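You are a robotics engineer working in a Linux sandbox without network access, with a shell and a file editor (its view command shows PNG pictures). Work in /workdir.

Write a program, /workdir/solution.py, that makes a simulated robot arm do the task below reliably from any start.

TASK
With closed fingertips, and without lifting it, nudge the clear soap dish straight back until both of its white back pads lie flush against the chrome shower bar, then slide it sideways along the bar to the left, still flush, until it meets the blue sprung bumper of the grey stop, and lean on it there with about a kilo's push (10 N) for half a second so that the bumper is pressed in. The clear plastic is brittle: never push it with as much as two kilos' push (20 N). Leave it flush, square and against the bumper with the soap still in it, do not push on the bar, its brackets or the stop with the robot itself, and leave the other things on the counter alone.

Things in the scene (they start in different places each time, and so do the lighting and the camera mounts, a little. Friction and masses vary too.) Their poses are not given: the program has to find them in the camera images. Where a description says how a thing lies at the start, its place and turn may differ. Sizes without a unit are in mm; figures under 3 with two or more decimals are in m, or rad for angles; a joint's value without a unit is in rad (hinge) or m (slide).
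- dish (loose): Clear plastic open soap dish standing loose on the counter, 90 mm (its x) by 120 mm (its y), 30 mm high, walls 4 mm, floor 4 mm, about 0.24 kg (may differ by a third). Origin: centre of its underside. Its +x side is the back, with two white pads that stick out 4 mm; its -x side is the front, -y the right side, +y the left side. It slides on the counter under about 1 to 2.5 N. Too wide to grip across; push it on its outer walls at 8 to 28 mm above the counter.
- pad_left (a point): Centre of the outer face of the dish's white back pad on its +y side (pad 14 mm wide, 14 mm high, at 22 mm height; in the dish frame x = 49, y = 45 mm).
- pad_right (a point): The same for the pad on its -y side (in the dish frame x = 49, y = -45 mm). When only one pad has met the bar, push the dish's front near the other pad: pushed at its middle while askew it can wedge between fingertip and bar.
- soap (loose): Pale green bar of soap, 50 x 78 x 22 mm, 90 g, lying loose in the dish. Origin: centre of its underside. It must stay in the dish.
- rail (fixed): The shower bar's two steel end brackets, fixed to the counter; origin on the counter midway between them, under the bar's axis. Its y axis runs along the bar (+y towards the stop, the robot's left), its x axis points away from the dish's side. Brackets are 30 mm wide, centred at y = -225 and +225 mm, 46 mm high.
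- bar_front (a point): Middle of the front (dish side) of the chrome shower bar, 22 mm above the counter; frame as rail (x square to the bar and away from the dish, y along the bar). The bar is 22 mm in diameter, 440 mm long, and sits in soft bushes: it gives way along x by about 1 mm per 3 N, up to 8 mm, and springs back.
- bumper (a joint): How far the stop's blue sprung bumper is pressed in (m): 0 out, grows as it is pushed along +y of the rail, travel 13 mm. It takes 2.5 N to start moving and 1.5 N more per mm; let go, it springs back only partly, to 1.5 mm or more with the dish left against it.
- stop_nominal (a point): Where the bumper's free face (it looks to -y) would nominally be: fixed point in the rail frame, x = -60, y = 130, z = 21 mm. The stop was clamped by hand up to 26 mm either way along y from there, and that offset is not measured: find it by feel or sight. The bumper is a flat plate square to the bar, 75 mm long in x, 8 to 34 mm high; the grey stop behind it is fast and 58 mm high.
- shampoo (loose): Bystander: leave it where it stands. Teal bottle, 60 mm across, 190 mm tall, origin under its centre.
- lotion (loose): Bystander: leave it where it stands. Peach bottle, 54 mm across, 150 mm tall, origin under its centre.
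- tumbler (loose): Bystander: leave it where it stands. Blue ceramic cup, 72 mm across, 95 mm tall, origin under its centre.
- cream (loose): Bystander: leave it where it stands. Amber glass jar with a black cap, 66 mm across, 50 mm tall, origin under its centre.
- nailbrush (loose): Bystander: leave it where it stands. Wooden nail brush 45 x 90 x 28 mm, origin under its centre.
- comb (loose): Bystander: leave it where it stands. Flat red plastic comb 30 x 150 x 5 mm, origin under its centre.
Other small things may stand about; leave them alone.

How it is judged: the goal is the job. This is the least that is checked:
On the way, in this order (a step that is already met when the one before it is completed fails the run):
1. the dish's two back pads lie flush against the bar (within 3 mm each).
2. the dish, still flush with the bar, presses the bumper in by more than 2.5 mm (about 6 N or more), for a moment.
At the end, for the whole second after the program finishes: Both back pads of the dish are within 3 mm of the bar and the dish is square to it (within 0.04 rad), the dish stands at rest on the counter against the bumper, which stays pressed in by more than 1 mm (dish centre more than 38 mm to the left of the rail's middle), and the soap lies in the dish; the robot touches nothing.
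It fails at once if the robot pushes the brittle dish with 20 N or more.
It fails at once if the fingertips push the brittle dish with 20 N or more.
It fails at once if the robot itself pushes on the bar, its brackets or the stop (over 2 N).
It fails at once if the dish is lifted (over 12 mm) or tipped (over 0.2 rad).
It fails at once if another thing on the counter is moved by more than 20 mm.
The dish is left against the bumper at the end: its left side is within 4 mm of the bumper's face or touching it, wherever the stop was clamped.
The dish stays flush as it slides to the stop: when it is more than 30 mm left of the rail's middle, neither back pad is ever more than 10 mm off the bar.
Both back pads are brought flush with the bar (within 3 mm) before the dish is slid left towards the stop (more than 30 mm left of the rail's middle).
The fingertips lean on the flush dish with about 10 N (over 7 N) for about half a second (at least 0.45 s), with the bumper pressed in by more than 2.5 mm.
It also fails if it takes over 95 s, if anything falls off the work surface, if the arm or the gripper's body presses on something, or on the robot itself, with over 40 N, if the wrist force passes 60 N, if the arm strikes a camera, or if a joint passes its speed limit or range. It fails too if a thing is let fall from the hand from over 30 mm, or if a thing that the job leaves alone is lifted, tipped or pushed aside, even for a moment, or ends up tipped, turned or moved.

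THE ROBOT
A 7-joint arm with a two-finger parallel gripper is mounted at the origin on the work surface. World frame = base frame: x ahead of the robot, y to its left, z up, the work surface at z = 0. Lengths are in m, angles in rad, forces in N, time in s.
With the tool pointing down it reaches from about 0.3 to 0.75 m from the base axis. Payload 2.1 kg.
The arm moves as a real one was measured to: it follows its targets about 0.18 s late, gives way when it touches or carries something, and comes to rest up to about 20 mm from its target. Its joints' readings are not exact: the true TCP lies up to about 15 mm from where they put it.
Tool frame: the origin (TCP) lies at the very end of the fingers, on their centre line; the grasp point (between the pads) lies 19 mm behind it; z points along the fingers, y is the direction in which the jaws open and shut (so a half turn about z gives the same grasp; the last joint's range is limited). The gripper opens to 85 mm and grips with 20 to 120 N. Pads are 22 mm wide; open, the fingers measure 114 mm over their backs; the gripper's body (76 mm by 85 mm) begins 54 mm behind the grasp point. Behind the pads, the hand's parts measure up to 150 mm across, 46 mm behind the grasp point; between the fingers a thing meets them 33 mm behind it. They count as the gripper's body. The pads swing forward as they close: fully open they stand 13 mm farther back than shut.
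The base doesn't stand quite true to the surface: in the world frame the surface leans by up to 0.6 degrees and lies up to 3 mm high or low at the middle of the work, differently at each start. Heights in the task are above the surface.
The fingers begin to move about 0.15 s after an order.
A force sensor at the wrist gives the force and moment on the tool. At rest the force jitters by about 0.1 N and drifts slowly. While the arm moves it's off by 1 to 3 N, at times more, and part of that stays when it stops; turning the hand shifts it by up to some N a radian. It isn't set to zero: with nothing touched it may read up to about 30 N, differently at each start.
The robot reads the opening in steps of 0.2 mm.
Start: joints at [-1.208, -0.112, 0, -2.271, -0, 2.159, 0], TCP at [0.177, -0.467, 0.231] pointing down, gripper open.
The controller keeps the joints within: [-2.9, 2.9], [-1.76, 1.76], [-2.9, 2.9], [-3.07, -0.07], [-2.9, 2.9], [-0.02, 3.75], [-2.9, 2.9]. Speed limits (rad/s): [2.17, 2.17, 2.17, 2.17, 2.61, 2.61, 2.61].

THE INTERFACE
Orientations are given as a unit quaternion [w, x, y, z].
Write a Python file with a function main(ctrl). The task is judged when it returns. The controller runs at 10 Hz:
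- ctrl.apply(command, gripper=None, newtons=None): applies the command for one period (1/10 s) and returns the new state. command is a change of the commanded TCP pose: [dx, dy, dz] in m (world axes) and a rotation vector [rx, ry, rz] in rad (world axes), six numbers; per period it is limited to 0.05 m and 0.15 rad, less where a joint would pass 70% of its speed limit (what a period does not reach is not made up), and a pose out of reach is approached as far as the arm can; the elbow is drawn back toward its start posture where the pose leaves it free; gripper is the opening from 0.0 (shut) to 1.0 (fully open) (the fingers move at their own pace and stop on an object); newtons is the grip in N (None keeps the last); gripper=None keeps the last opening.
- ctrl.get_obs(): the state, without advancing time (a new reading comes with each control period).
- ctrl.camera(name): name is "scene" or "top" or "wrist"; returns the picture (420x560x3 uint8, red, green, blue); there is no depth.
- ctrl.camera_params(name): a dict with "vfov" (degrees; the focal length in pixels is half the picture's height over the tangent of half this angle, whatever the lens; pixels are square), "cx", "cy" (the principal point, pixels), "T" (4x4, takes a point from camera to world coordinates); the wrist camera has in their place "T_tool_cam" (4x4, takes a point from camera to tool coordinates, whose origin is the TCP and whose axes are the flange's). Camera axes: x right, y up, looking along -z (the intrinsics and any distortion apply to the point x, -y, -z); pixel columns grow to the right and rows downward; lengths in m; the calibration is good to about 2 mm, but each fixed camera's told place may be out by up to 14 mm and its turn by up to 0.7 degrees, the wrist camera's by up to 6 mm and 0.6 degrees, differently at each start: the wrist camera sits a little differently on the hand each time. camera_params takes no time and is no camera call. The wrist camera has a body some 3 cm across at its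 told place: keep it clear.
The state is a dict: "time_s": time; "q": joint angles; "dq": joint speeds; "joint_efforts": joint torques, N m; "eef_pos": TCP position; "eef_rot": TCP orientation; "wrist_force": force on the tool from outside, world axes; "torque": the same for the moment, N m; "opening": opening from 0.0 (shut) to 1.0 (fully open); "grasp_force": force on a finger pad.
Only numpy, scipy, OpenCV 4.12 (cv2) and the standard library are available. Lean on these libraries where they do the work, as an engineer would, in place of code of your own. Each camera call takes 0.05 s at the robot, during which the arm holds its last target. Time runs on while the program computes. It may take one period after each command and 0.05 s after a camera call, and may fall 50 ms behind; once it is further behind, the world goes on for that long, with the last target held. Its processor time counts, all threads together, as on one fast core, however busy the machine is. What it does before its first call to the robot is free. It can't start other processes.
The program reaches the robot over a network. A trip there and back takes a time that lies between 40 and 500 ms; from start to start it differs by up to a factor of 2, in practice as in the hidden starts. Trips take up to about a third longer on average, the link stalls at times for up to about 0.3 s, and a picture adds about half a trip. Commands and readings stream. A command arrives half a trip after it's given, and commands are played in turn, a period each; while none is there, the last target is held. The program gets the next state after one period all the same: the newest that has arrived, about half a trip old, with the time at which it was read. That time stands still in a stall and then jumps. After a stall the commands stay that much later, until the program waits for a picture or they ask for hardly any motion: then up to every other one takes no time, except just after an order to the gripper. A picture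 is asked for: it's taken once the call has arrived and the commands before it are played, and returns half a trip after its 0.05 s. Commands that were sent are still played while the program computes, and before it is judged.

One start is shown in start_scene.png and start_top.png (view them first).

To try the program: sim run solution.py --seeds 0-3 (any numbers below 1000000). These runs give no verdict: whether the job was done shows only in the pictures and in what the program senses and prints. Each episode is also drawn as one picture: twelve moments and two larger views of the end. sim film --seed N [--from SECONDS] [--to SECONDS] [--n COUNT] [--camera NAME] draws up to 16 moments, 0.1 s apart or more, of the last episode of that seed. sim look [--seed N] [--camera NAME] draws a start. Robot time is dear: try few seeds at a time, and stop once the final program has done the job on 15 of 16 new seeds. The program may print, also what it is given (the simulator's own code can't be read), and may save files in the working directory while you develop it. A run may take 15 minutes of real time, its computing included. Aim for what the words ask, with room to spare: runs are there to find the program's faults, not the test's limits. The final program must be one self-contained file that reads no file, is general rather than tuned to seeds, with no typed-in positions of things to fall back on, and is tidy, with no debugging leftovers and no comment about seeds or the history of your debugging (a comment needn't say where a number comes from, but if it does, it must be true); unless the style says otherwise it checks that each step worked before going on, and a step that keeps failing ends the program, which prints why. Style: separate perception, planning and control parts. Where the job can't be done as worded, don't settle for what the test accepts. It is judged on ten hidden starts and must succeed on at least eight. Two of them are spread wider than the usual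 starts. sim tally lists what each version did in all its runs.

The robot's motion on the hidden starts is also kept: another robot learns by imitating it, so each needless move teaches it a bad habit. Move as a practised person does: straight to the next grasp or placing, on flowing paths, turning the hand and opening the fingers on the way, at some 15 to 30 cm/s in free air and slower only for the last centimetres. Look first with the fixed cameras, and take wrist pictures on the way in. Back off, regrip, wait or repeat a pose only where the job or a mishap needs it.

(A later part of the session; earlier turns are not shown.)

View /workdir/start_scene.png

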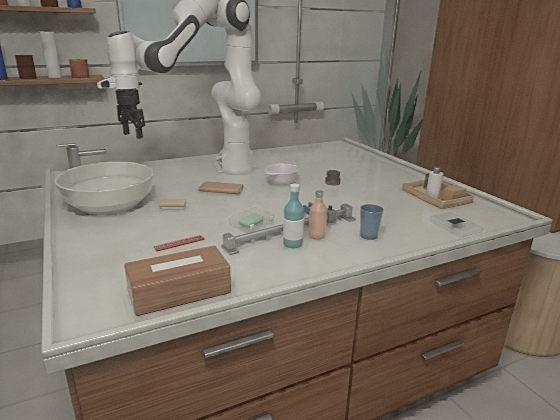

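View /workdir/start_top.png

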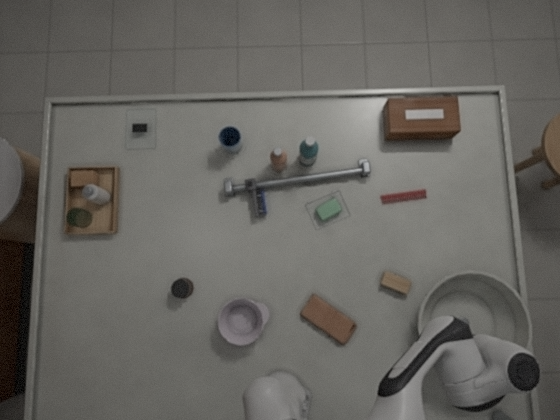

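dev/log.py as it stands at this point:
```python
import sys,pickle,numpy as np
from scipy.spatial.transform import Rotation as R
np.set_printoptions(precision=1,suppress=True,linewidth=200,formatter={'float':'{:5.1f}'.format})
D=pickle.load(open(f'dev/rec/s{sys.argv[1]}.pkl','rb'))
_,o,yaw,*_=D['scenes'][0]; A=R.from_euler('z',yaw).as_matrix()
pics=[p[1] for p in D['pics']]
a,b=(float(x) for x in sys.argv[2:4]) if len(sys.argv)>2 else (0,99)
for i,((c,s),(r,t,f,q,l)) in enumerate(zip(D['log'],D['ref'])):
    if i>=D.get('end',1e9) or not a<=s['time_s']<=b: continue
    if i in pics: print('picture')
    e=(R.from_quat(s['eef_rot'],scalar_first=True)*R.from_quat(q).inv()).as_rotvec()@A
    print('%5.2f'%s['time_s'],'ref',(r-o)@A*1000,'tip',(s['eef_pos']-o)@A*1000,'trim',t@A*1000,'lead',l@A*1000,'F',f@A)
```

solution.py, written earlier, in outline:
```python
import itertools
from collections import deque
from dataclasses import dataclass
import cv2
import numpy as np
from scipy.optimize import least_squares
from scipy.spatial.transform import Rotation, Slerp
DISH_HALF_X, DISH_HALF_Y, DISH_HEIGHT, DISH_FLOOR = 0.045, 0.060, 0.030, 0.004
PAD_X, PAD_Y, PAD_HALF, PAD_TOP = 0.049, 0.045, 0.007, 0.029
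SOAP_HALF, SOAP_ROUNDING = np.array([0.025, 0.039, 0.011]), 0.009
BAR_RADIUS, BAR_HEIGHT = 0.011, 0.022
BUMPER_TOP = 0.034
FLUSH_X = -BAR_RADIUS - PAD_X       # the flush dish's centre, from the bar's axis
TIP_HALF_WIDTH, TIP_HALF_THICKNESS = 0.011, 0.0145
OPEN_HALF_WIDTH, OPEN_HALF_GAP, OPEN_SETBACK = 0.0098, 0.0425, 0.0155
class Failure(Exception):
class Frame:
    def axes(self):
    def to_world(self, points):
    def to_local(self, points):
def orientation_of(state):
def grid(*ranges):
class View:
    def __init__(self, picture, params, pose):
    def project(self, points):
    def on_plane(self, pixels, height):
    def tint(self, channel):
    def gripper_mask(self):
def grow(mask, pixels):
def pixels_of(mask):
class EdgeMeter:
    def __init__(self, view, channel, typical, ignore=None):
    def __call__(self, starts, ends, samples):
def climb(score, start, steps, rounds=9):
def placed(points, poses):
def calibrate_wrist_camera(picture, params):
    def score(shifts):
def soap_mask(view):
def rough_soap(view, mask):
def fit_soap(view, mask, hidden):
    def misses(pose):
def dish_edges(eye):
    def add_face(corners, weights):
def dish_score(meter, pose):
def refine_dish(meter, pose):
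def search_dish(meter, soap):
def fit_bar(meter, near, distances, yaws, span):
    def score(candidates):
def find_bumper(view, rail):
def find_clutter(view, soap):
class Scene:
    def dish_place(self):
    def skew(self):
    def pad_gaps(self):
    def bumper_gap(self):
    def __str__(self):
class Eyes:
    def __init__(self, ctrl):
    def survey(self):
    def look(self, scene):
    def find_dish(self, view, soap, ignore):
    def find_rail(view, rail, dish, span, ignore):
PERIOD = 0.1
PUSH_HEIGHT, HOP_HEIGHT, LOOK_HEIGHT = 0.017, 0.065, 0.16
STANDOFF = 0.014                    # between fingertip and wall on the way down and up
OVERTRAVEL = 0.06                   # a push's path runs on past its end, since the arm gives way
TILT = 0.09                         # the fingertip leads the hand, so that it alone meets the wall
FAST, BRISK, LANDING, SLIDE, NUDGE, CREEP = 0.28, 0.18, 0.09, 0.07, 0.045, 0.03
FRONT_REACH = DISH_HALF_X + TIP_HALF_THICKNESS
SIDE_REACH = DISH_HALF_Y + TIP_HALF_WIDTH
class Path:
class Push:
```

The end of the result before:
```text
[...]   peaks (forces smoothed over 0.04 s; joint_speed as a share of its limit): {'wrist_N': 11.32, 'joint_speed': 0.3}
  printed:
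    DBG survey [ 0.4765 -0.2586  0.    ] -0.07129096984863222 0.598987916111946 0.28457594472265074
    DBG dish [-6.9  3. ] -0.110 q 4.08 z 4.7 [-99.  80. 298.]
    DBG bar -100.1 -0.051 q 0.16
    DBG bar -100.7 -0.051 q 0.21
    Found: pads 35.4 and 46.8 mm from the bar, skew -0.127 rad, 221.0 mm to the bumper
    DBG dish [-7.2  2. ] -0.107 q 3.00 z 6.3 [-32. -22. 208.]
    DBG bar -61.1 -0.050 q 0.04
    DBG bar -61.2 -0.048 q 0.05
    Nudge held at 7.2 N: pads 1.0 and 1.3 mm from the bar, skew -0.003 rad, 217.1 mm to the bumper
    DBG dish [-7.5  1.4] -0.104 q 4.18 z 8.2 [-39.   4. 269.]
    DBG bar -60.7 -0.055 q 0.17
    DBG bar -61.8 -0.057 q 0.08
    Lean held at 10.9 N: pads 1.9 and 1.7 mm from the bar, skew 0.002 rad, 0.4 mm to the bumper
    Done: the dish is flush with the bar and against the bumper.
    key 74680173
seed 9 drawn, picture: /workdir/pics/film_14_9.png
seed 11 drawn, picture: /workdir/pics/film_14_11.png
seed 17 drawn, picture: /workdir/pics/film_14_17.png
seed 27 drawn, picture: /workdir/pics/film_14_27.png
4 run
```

```bash
cd /workdir; python3 dev/replay.py 11 17 27 >/dev/null; python3 dev/log.py 11 4.8 8.2;  python3 dev/log.py 11 13.5 20.5; python3 -c "
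import cv2,numpy as np,pickle,sys
from solution import *
D=pickle.load(open('dev/rec/s11.pkl','rb'))
im=[p[2][:,200:,::-1] for p in D['pics'][2:7]]
c=[]
for p in D['pics'][2:7]:
  v=View(p[2],D['par']['wrist'],np.eye(4)); c.append(cv2.cvtColor(np.clip(128+900*(v.colour[...,2]-v.colour[...,0]),0,255).astype(np.uint8),8)[:,200:])
cv2.imwrite('m0.png',np.vstack([np.hstack(im),np.hstack(c)]))"
```

View /workdir/m.png

View /workdir/m0.png

```text
 4.83 ref [-137.0  12.3  17.0] tip [-152.5  13.6  21.1] trim [  7.0  -1.9   1.1] lead [  3.8   0.5  -2.2] F [  1.7  -0.7  -0.0]
 4.92 ref [-132.5  12.3  17.0] tip [-148.5  13.6  20.9] trim [  7.0  -1.9   0.1] lead [  4.0   0.9  -2.2] F [  1.1  -0.3  -0.8]
 5.03 ref [-128.0  12.3  17.0] tip [-144.4  12.9  20.6] trim [  7.0  -2.1  -0.6] lead [  4.0   1.0  -2.3] F [  0.9   0.2  -0.9]
 5.12 ref [-123.6  12.3  17.0] tip [-140.3  12.1  20.2] trim [  7.0  -2.3  -1.2] lead [  4.0   1.0  -2.3] F [  2.4  -1.0  -4.7]
 5.22 ref [-119.7  12.3  17.0] tip [-135.4  11.3  20.3] trim [  7.0  -2.0  -0.6] lead [  3.9   0.9  -2.4] F [  1.6  -0.6  -3.5]
 5.33 ref [-116.2  12.3  17.0] tip [-130.2  10.9  20.4] trim [  7.0  -1.6  -0.3] lead [  3.9   0.8  -2.4] F [  2.2  -0.1  -3.8]
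 5.42 ref [-113.1  12.3  17.0] tip [-125.6  10.9  20.4] trim [  7.0  -1.3  -0.0] lead [  3.9   0.7  -2.5] F [  4.4  -1.3  -9.5]
 5.53 ref [-110.1  12.3  17.0] tip [-122.7  11.5  20.5] trim [  7.0  -0.7   2.0] lead [  3.7   0.7   0.5] F [  3.0  -1.1  -5.9]
 5.62 ref [-107.1  12.3  17.0] tip [-119.2  12.3  20.6] trim [  7.0  -0.2   2.9] lead [  3.8   0.8  -0.8] F [  3.0  -0.9  -5.1]
 5.72 ref [-104.1  12.3  17.0] tip [-115.2  12.9  20.7] trim [  7.0   0.1   3.6] lead [  3.8   0.8  -1.8] F [  2.5  -0.3  -5.0]
 5.83 ref [-101.1  12.3  17.0] tip [-112.1  13.2  20.8] trim [  7.0   0.1   4.2] lead [  3.8   0.7  -2.3] F [  4.7   0.3  -6.2]
 5.92 ref [-99.8  12.3  17.0] tip [-111.7  13.0  21.0] trim [  7.0   0.0   5.9] lead [  3.8   0.7  -2.3] F [  4.3   0.1  -4.3]
 6.03 ref [-96.8  12.3  17.0] tip [-111.5  13.0  21.1] trim [  7.0  -0.1   6.2] lead [  3.7   0.6  -2.5] F [  5.6   0.2  -4.1]
 6.12 ref [-95.9  12.3  17.0] tip [-111.0  12.9  21.1] trim [  7.0  -0.2   7.3] lead [  3.7   0.6  -2.5] F [  6.8   0.2  -5.2]
 6.22 ref [-95.8  12.3  17.0] tip [-110.7  12.9  21.2] trim [  7.0  -0.3   8.7] lead [  3.7   0.6  -2.5] F [  7.1   0.0  -4.4]
 6.33 ref [-97.8  12.3  17.0] tip [-110.5  12.9  21.2] trim [  0.0  -0.3   8.7] lead [  3.7   0.6  -2.5] F [  7.9   0.1  -4.7]
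 6.42 ref [-106.8  12.3  17.0] tip [-110.2  12.8  21.3] trim [  0.0  -0.3   8.7] lead [  3.7   0.6  -2.5] F [  8.5  -0.3  -4.7]
 6.53 ref [-115.8  12.3  17.0] tip [-110.1  12.8  21.4] trim [  0.0  -0.3   8.7] lead [  3.7   0.6  -2.5] F [  8.8  -0.3  -3.8]
 6.62 ref [-124.7  12.3  17.0] tip [-110.2  12.8  21.3] trim [  0.0  -0.3   8.7] lead [  3.7   0.6  -2.5] F [  7.8  -1.1  -4.9]
 6.72 ref [-126.7  12.3  17.0] tip [-110.4  12.8  21.2] trim [  0.0  -0.3   8.7] lead [  3.7   0.6  -2.5] F [  6.0  -1.7  -6.6]
 6.83 ref [-128.7  12.3  17.0] tip [-110.7  12.8  21.2] trim [  0.0  -0.3   8.7] lead [  3.7   0.6  -2.5] F [  2.9  -1.5  -6.0]
 6.92 ref [-130.7  12.3  17.0] tip [-112.0  12.9  21.1] trim [  0.0  -0.3   8.7] lead [  3.7   0.6  -2.5] F [ -0.4  -0.4  -4.5]
 7.03 ref [-132.7  12.3  17.0] tip [-113.5  12.6  21.1] trim [  0.0  -0.3   8.7] lead [ -2.5   0.5   0.6] F [ -1.2  -0.3  -2.7]
 7.12 ref [-134.7  12.3  17.0] tip [-114.8  11.9  21.0] trim [  0.0  -0.3   8.7] lead [ -3.8  -0.0   1.9] F [ -1.8  -0.1  -2.5]
 7.22 ref [-136.7  12.3  17.0] tip [-116.8  11.4  21.0] trim [  0.0  -0.3   8.7] lead [ -4.0  -0.3   2.4] F [ -1.2   0.2  -2.4]
 7.32 ref [-136.7  12.3  18.5] tip [-118.9  11.1  21.0] trim [ -4.0  -0.1   8.7] lead [ -4.5  -0.2   3.0] F [ -1.7   0.7  -1.8]
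 7.42 ref [-136.7  12.3  24.5] tip [-124.9  11.1  20.8] trim [ -7.6   0.1   8.7] lead [ -5.7   0.3   3.6] F [ -0.1   0.4  -0.0]
 7.53 ref [-136.1  11.1  35.3] tip [-132.1  11.0  20.4] trim [ -9.9   0.4   8.7] lead [ -5.7   0.3   3.6] F [  0.2   0.2   0.3]
 7.62 ref [-133.6   6.2  46.8] tip [-137.3  10.9  20.7] trim [-10.8   0.6   8.7] lead [  1.4  -1.8   4.7] F [  0.2   0.4  -0.2]
 7.72 ref [-128.4  -3.8  54.5] tip [-141.0  10.9  22.2] trim [-10.7   0.9   8.7] lead [  2.4  -2.1   4.9] F [ -0.3   0.5   0.4]
 7.82 ref [-121.0 -17.9  57.9] tip [-143.3  10.6  25.6] trim [ -9.9   1.2   8.7] lead [  2.6  -2.2  -2.4] F [ -0.2  -0.1   0.0]
 7.92 ref [-112.8 -33.6  59.7] tip [-145.2   9.4  32.8] trim [ -8.6   1.5   8.7] lead [  2.5  -2.5  -2.6] F [  0.2   0.1   1.4]
 8.03 ref [-104.5 -49.5  61.4] tip [-144.7   5.1  44.6] trim [ -6.8   1.9   8.6] lead [  2.6  -2.4  -2.4] F [  0.4   0.0   0.0]
 8.12 ref [-96.7 -64.4  62.9] tip [-140.9  -2.6  56.0] trim [ -4.7   2.4   8.4] lead [  2.6  -2.2  -2.2] F [ -0.1  -0.4  -0.6]
13.57 ref [-106.1 -60.3  58.7] tip [-125.6 -13.1  60.7] trim [ -1.2  -0.7   6.0] lead [  2.5  -2.6  -2.1] F [  0.5   0.7  -1.1]
13.67 ref [-100.6 -76.0  60.0] tip [-121.5 -29.7  64.3] trim [ -0.6  -0.7   4.7] lead [  2.4  -2.6  -2.1] F [  0.3   0.9  -0.3]
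13.77 ref [-96.5 -87.8  61.0] tip [-116.5 -47.1  66.3] trim [  0.3  -0.5   3.1] lead [  2.4  -2.6  -2.1] F [  0.5  -0.2  -0.6]
13.86 ref [-94.3 -94.2  61.6] tip [-111.2 -62.6  67.0] trim [  1.4  -0.3   1.3] lead [  2.3  -2.7  -2.1] F [ -0.5   0.4   0.0]
13.97 ref [-93.6 -96.1  61.7] tip [-105.1 -78.8  66.2] trim [  2.5  -0.0  -0.3] lead [  2.3  -2.7  -2.2] F [ -1.1   0.2   0.1]
14.07 ref [-93.5 -96.3  61.7] tip [-100.3 -89.8  64.2] trim [  3.5   0.2  -1.5] lead [  3.0  -3.0  -2.7] F [  0.6   1.3  -1.1]
14.17 ref [-93.5 -96.3  61.7] tip [-96.7 -96.0  61.3] trim [  3.5   0.2  -1.5] lead [  3.0  -3.0  -2.8] F [  0.4   1.6   0.1]
14.27 ref [-93.5 -96.3  61.7] tip [-94.2 -98.3  58.4] trim [  3.5   0.2  -1.5] lead [  3.0  -3.0  -2.8] F [ -0.4   0.4   0.3]
14.37 ref [-93.5 -96.3  61.7] tip [-93.1 -99.0  56.2] trim [  3.5   0.2  -1.5] lead [  3.0  -3.0  -2.9] F [ -0.1   0.8   0.6]
14.47 ref [-93.5 -96.3  61.7] tip [-92.7 -99.0  55.4] trim [  3.5   0.2  -1.5] lead [  3.0  -3.0  -2.9] F [  0.5   0.6  -0.0]
picture
14.73 ref [-93.4 -96.5  60.6] tip [-92.0 -98.3  55.6] trim [  3.4   0.6  -1.6] lead [  3.6  -3.6  -3.6] F [ -0.5   0.1  -0.1]
14.84 ref [-93.2 -97.1  56.4] tip [-92.0 -98.4  55.6] trim [  3.2   0.8  -1.6] lead [  4.4  -4.1  -4.1] F [ -0.5  -0.5  -0.5]
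14.93 ref [-92.8 -97.9  48.8] tip [-92.0 -98.3  55.3] trim [  2.9   1.0  -1.6] lead [  4.7  -3.9  -4.1] F [ -0.3  -0.3  -0.7]
15.04 ref [-92.6 -98.5  39.3] tip [-92.3 -98.1  53.6] trim [  2.7   1.2  -1.7] lead [  4.7  -3.8  -4.1] F [  0.1   0.3  -0.3]
15.11 ref [-92.5 -98.6  30.0] tip [-92.8 -97.6  51.1] trim [  2.6   1.4  -1.7] lead [  4.8  -3.7  -4.2] F [ -0.4   0.0  -0.4]
15.11 ref [-92.4 -98.0  22.3] tip [-92.8 -97.6  51.1] trim [  2.5   1.4  -1.7] lead [  3.7  -3.2  -4.5] F [ -0.3   0.0  -0.2]
15.34 ref [-92.4 -96.2  16.9] tip [-94.0 -97.0  33.4] trim [  2.5   1.4  -1.7] lead [  0.9  -1.1  -5.2] F [  0.0  -0.9   1.0]
15.44 ref [-92.2 -92.9  14.3] tip [-94.5 -96.9  25.7] trim [  2.8   1.1  -1.7] lead [ -0.2   1.4  -5.5] F [  0.0   0.6   0.9]
15.54 ref [-92.0 -88.5  13.7] tip [-94.4 -96.6  20.1] trim [  3.2   0.8  -1.7] lead [ -0.7   3.2  -2.6] F [  0.1  -0.2   0.4]
15.64 ref [-91.6 -83.1  13.7] tip [-94.1 -95.2  14.8] trim [  3.6   0.7  -1.7] lead [ -1.1   3.7   0.9] F [ -1.0  -0.1  -0.5]
15.74 ref [-91.1 -76.9  13.7] tip [-93.3 -92.6  10.1] trim [  4.8   0.8  -1.6] lead [ -1.4   3.6   2.1] F [  0.1   0.7   0.2]
15.83 ref [-90.4 -70.1  13.7] tip [-92.1 -88.9   7.8] trim [  5.6   0.8  -1.0] lead [ -1.5   3.5   2.7] F [  0.1   0.4   0.3]
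15.94 ref [-89.7 -63.1  13.7] tip [-90.4 -84.1   7.3] trim [  6.1   1.0  -0.0] lead [ -1.7   3.3   2.9] F [ -0.4  -0.1   0.5]
16.04 ref [-89.0 -56.2  13.7] tip [-89.1 -80.6   7.1] trim [  6.7   0.9   1.0] lead [ -1.8   3.2   2.9] F [  0.7   0.7   0.0]
16.14 ref [-88.4 -49.2  13.7] tip [-88.6 -76.8   7.1] trim [  6.9   1.0   2.1] lead [ -1.8   3.1   2.9] F [  1.0   1.8   0.5]
16.24 ref [-87.7 -42.2  13.7] tip [-87.9 -71.1   7.3] trim [  7.1   1.0   3.1] lead [ -1.9   3.1   2.9] F [  0.3   1.9   1.1]
16.33 ref [-87.0 -35.3  13.7] tip [-86.5 -64.5   7.9] trim [  7.4   1.0   3.9] lead [ -1.9   3.0   2.9] F [  0.1   1.1   0.3]
16.44 ref [-86.3 -28.3  13.7] tip [-84.5 -55.9   9.0] trim [  7.7   1.0   4.9] lead [ -2.0   3.0   2.9] F [  1.2   0.5   0.5]
16.54 ref [-85.6 -21.3  13.7] tip [-82.9 -48.1  10.3] trim [  7.6   1.1   5.5] lead [ -2.0   2.9   2.9] F [  0.5   1.6   0.7]
16.64 ref [-84.9 -14.4  13.7] tip [-81.6 -40.7  11.4] trim [  7.7   1.1   5.8] lead [ -2.1   2.9   2.9] F [  0.7   0.3   0.6]
16.74 ref [-84.3  -7.4  13.7] tip [-80.6 -33.6  12.4] trim [  7.7   1.2   6.0] lead [ -2.1   3.0   2.9] F [  0.9   0.8   0.6]
16.84 ref [-83.6  -0.4  13.7] tip [-79.7 -26.7  13.3] trim [  7.6   1.3   5.9] lead [ -2.1   3.0   2.9] F [  0.4   0.8   0.4]
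16.94 ref [-82.9   6.5  13.7] tip [-79.0 -19.7  13.9] trim [  7.6   1.3   5.7] lead [ -2.2   3.0   2.9] F [ -0.1   0.7   0.9]
17.04 ref [-82.2  13.5  13.7] tip [-78.4 -12.6  14.2] trim [  7.8   1.4   5.2] lead [ -2.2   3.0   2.9] F [  0.4   1.5   1.4]
17.13 ref [-81.5  20.5  13.7] tip [-77.9  -6.0  14.2] trim [  7.9   1.4   4.6] lead [ -2.2   3.0   2.9] F [ -0.0   1.1   1.1]
17.24 ref [-80.8  27.4  13.7] tip [-77.5   1.7  14.1] trim [  8.1   1.5   4.0] lead [ -2.3   3.0   2.9] F [  0.7   0.8  -0.2]
17.34 ref [-80.2  34.4  13.7] tip [-77.0   8.6  14.1] trim [  8.2   1.6   3.8] lead [ -2.3   2.9   2.9] F [  1.0   1.5  -0.5]
17.43 ref [-79.5  41.4  13.7] tip [-76.5  14.8  14.0] trim [  8.3   1.6   3.7] lead [ -2.4   2.8   2.9] F [  1.4   1.1  -0.3]
17.54 ref [-78.8  48.3  13.7] tip [-75.8  22.2  13.8] trim [  8.2   1.7   3.6] lead [ -2.5   2.7   2.9] F [  0.6   1.1  -0.3]
17.64 ref [-78.1  55.3  13.7] tip [-74.9  29.2  13.6] trim [  8.4   1.7   3.5] lead [ -2.6   2.6   2.9] F [  0.3   1.5  -0.4]
17.74 ref [-77.4  62.3  13.7] tip [-74.1  36.3  13.3] trim [  8.6   1.8   3.5] lead [ -2.6   2.4   2.9] F [  0.6   1.8  -0.7]
17.84 ref [-76.7  69.2  13.7] tip [-73.4  43.5  13.1] trim [  8.7   1.8   3.7] lead [ -2.7   2.2   2.9] F [  0.7   1.6  -0.3]
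17.94 ref [-76.0  76.2  13.7] tip [-72.7  50.6  13.0] trim [  8.8   1.9   3.7] lead [ -2.8   2.1   2.9] F [  1.5   1.4  -1.0]
18.04 ref [-75.4  83.2  13.7] tip [-72.0  57.6  12.9] trim [  8.7   2.0   4.0] lead [ -2.8   2.0   2.9] F [  0.9   1.6   0.2]
18.14 ref [-74.7  90.0  13.7] tip [-71.4  64.6  12.8] trim [  8.7   2.0   4.0] lead [ -2.9   1.9   2.9] F [  1.3   1.9  -0.5]
18.24 ref [-74.1  96.2  13.7] tip [-70.7  71.7  12.8] trim [  8.6   2.1   4.2] lead [ -2.9   1.8   2.9] F [  0.7   0.9   0.5]
18.34 ref [-73.7 101.3  13.7] tip [-70.2  78.8  12.7] trim [  8.7   2.2   4.0] lead [ -2.9   1.7   2.9] F [  1.0   1.6  -0.0]
18.44 ref [-73.4 105.3  13.7] tip [-69.8  85.9  12.7] trim [  8.8   2.2   4.1] lead [ -3.0   1.7   2.9] F [  1.1   1.6   1.0]
18.54 ref [-73.3 108.5  13.7] tip [-69.3  92.6  12.7] trim [  8.9   2.3   3.8] lead [ -3.0   1.6   2.4] F [  0.8   1.5  -0.6]
18.54 ref [-73.1 111.5  13.7] tip [-69.3  92.6  12.7] trim [  9.0   2.3   4.1] lead [ -3.0   1.6   2.5] F [  0.8   1.5  -0.6]
18.74 ref [-73.0 114.5  13.7] tip [-68.5 103.4  12.7] trim [  9.0   2.3   4.1] lead [ -3.0   1.6   2.6] F [  1.1   0.9  -0.1]
18.83 ref [-72.9 117.5  13.7] tip [-68.2 106.8  12.6] trim [  9.1   2.3   4.1] lead [ -3.1   1.5   2.6] F [  1.0   1.0  -0.7]
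18.93 ref [-72.7 120.5  13.7] tip [-68.1 108.3  12.6] trim [  9.3   2.3   4.4] lead [ -3.1   1.5   2.7] F [  1.4   3.8  -0.3]
19.04 ref [-72.6 123.5  13.7] tip [-68.1 108.5  12.7] trim [  9.3   2.3   4.5] lead [ -3.1   1.5   2.8] F [  1.9   4.5  -0.4]
19.14 ref [-72.5 126.5  13.7] tip [-68.1 109.0  12.7] trim [  9.3   2.3   4.5] lead [ -3.1   1.5   2.8] F [  1.8   5.3   0.0]
19.23 ref [-72.3 129.5  13.7] tip [-68.0 110.0  12.7] trim [  9.4   2.3   4.3] lead [ -3.1   1.5   2.8] F [  1.5   6.7   0.3]
19.33 ref [-72.2 131.7  13.7] tip [-68.0 111.0  12.7] trim [  9.6   2.3   4.1] lead [ -3.1   1.5   2.8] F [  2.0   7.8   0.4]
19.44 ref [-72.2 133.3  13.7] tip [-68.0 111.7  12.7] trim [  9.6   2.3   3.9] lead [ -3.1   1.5   2.8] F [  2.1   8.7   0.4]
19.54 ref [-72.1 134.4  13.7] tip [-67.9 112.4  12.7] trim [  9.7   2.3   3.6] lead [ -3.1   1.5   2.8] F [  2.6  10.0  -0.1]
19.64 ref [-72.1 134.6  13.7] tip [-67.9 113.0  12.8] trim [  9.6   2.3   3.5] lead [ -3.1   1.5   2.8] F [  2.6  10.7  -0.4]
19.74 ref [-72.1 134.5  13.7] tip [-67.9 113.4  12.8] trim [  9.5   2.3   3.5] lead [ -3.1   1.5   2.8] F [  2.5  11.3  -0.5]
19.83 ref [-72.1 133.9  13.7] tip [-67.9 113.6  12.8] trim [  9.4   2.3   3.4] lead [ -3.1   1.5   2.8] F [  2.9  11.6  -0.6]
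19.93 ref [-72.2 133.2  13.7] tip [-67.9 113.7  12.8] trim [  9.2   2.3   3.5] lead [ -3.1   1.5   2.8] F [  2.8  11.5  -0.8]
20.03 ref [-72.2 132.5  13.7] tip [-67.9 113.6  12.8] trim [  9.1   2.3   3.6] lead [ -3.1   1.5   2.8] F [  2.5  11.7  -0.6]
20.14 ref [-72.5 126.3  13.7] tip [-67.9 113.6  12.8] trim [  9.0  -0.4   3.6] lead [ -3.1   1.5   2.8] F [  2.5  11.2  -0.9]
20.23 ref [-72.9 117.3  13.7] tip [-67.9 113.6  12.8] trim [  9.0  -0.4   3.6] lead [ -3.1   1.5   2.8] F [  2.4  10.9  -0.6]
20.34 ref [-73.3 108.3  13.7] tip [-67.9 113.5  12.8] trim [  9.0  -0.4   3.6] lead [ -3.1   1.5   2.8] F [  2.1   9.1  -0.5]
20.44 ref [-73.6  99.9  13.7] tip [-67.9 113.3  12.8] trim [  9.0  -0.4   3.6] lead [ -3.1   1.5   2.8] F [  1.5   5.8  -0.3]
```

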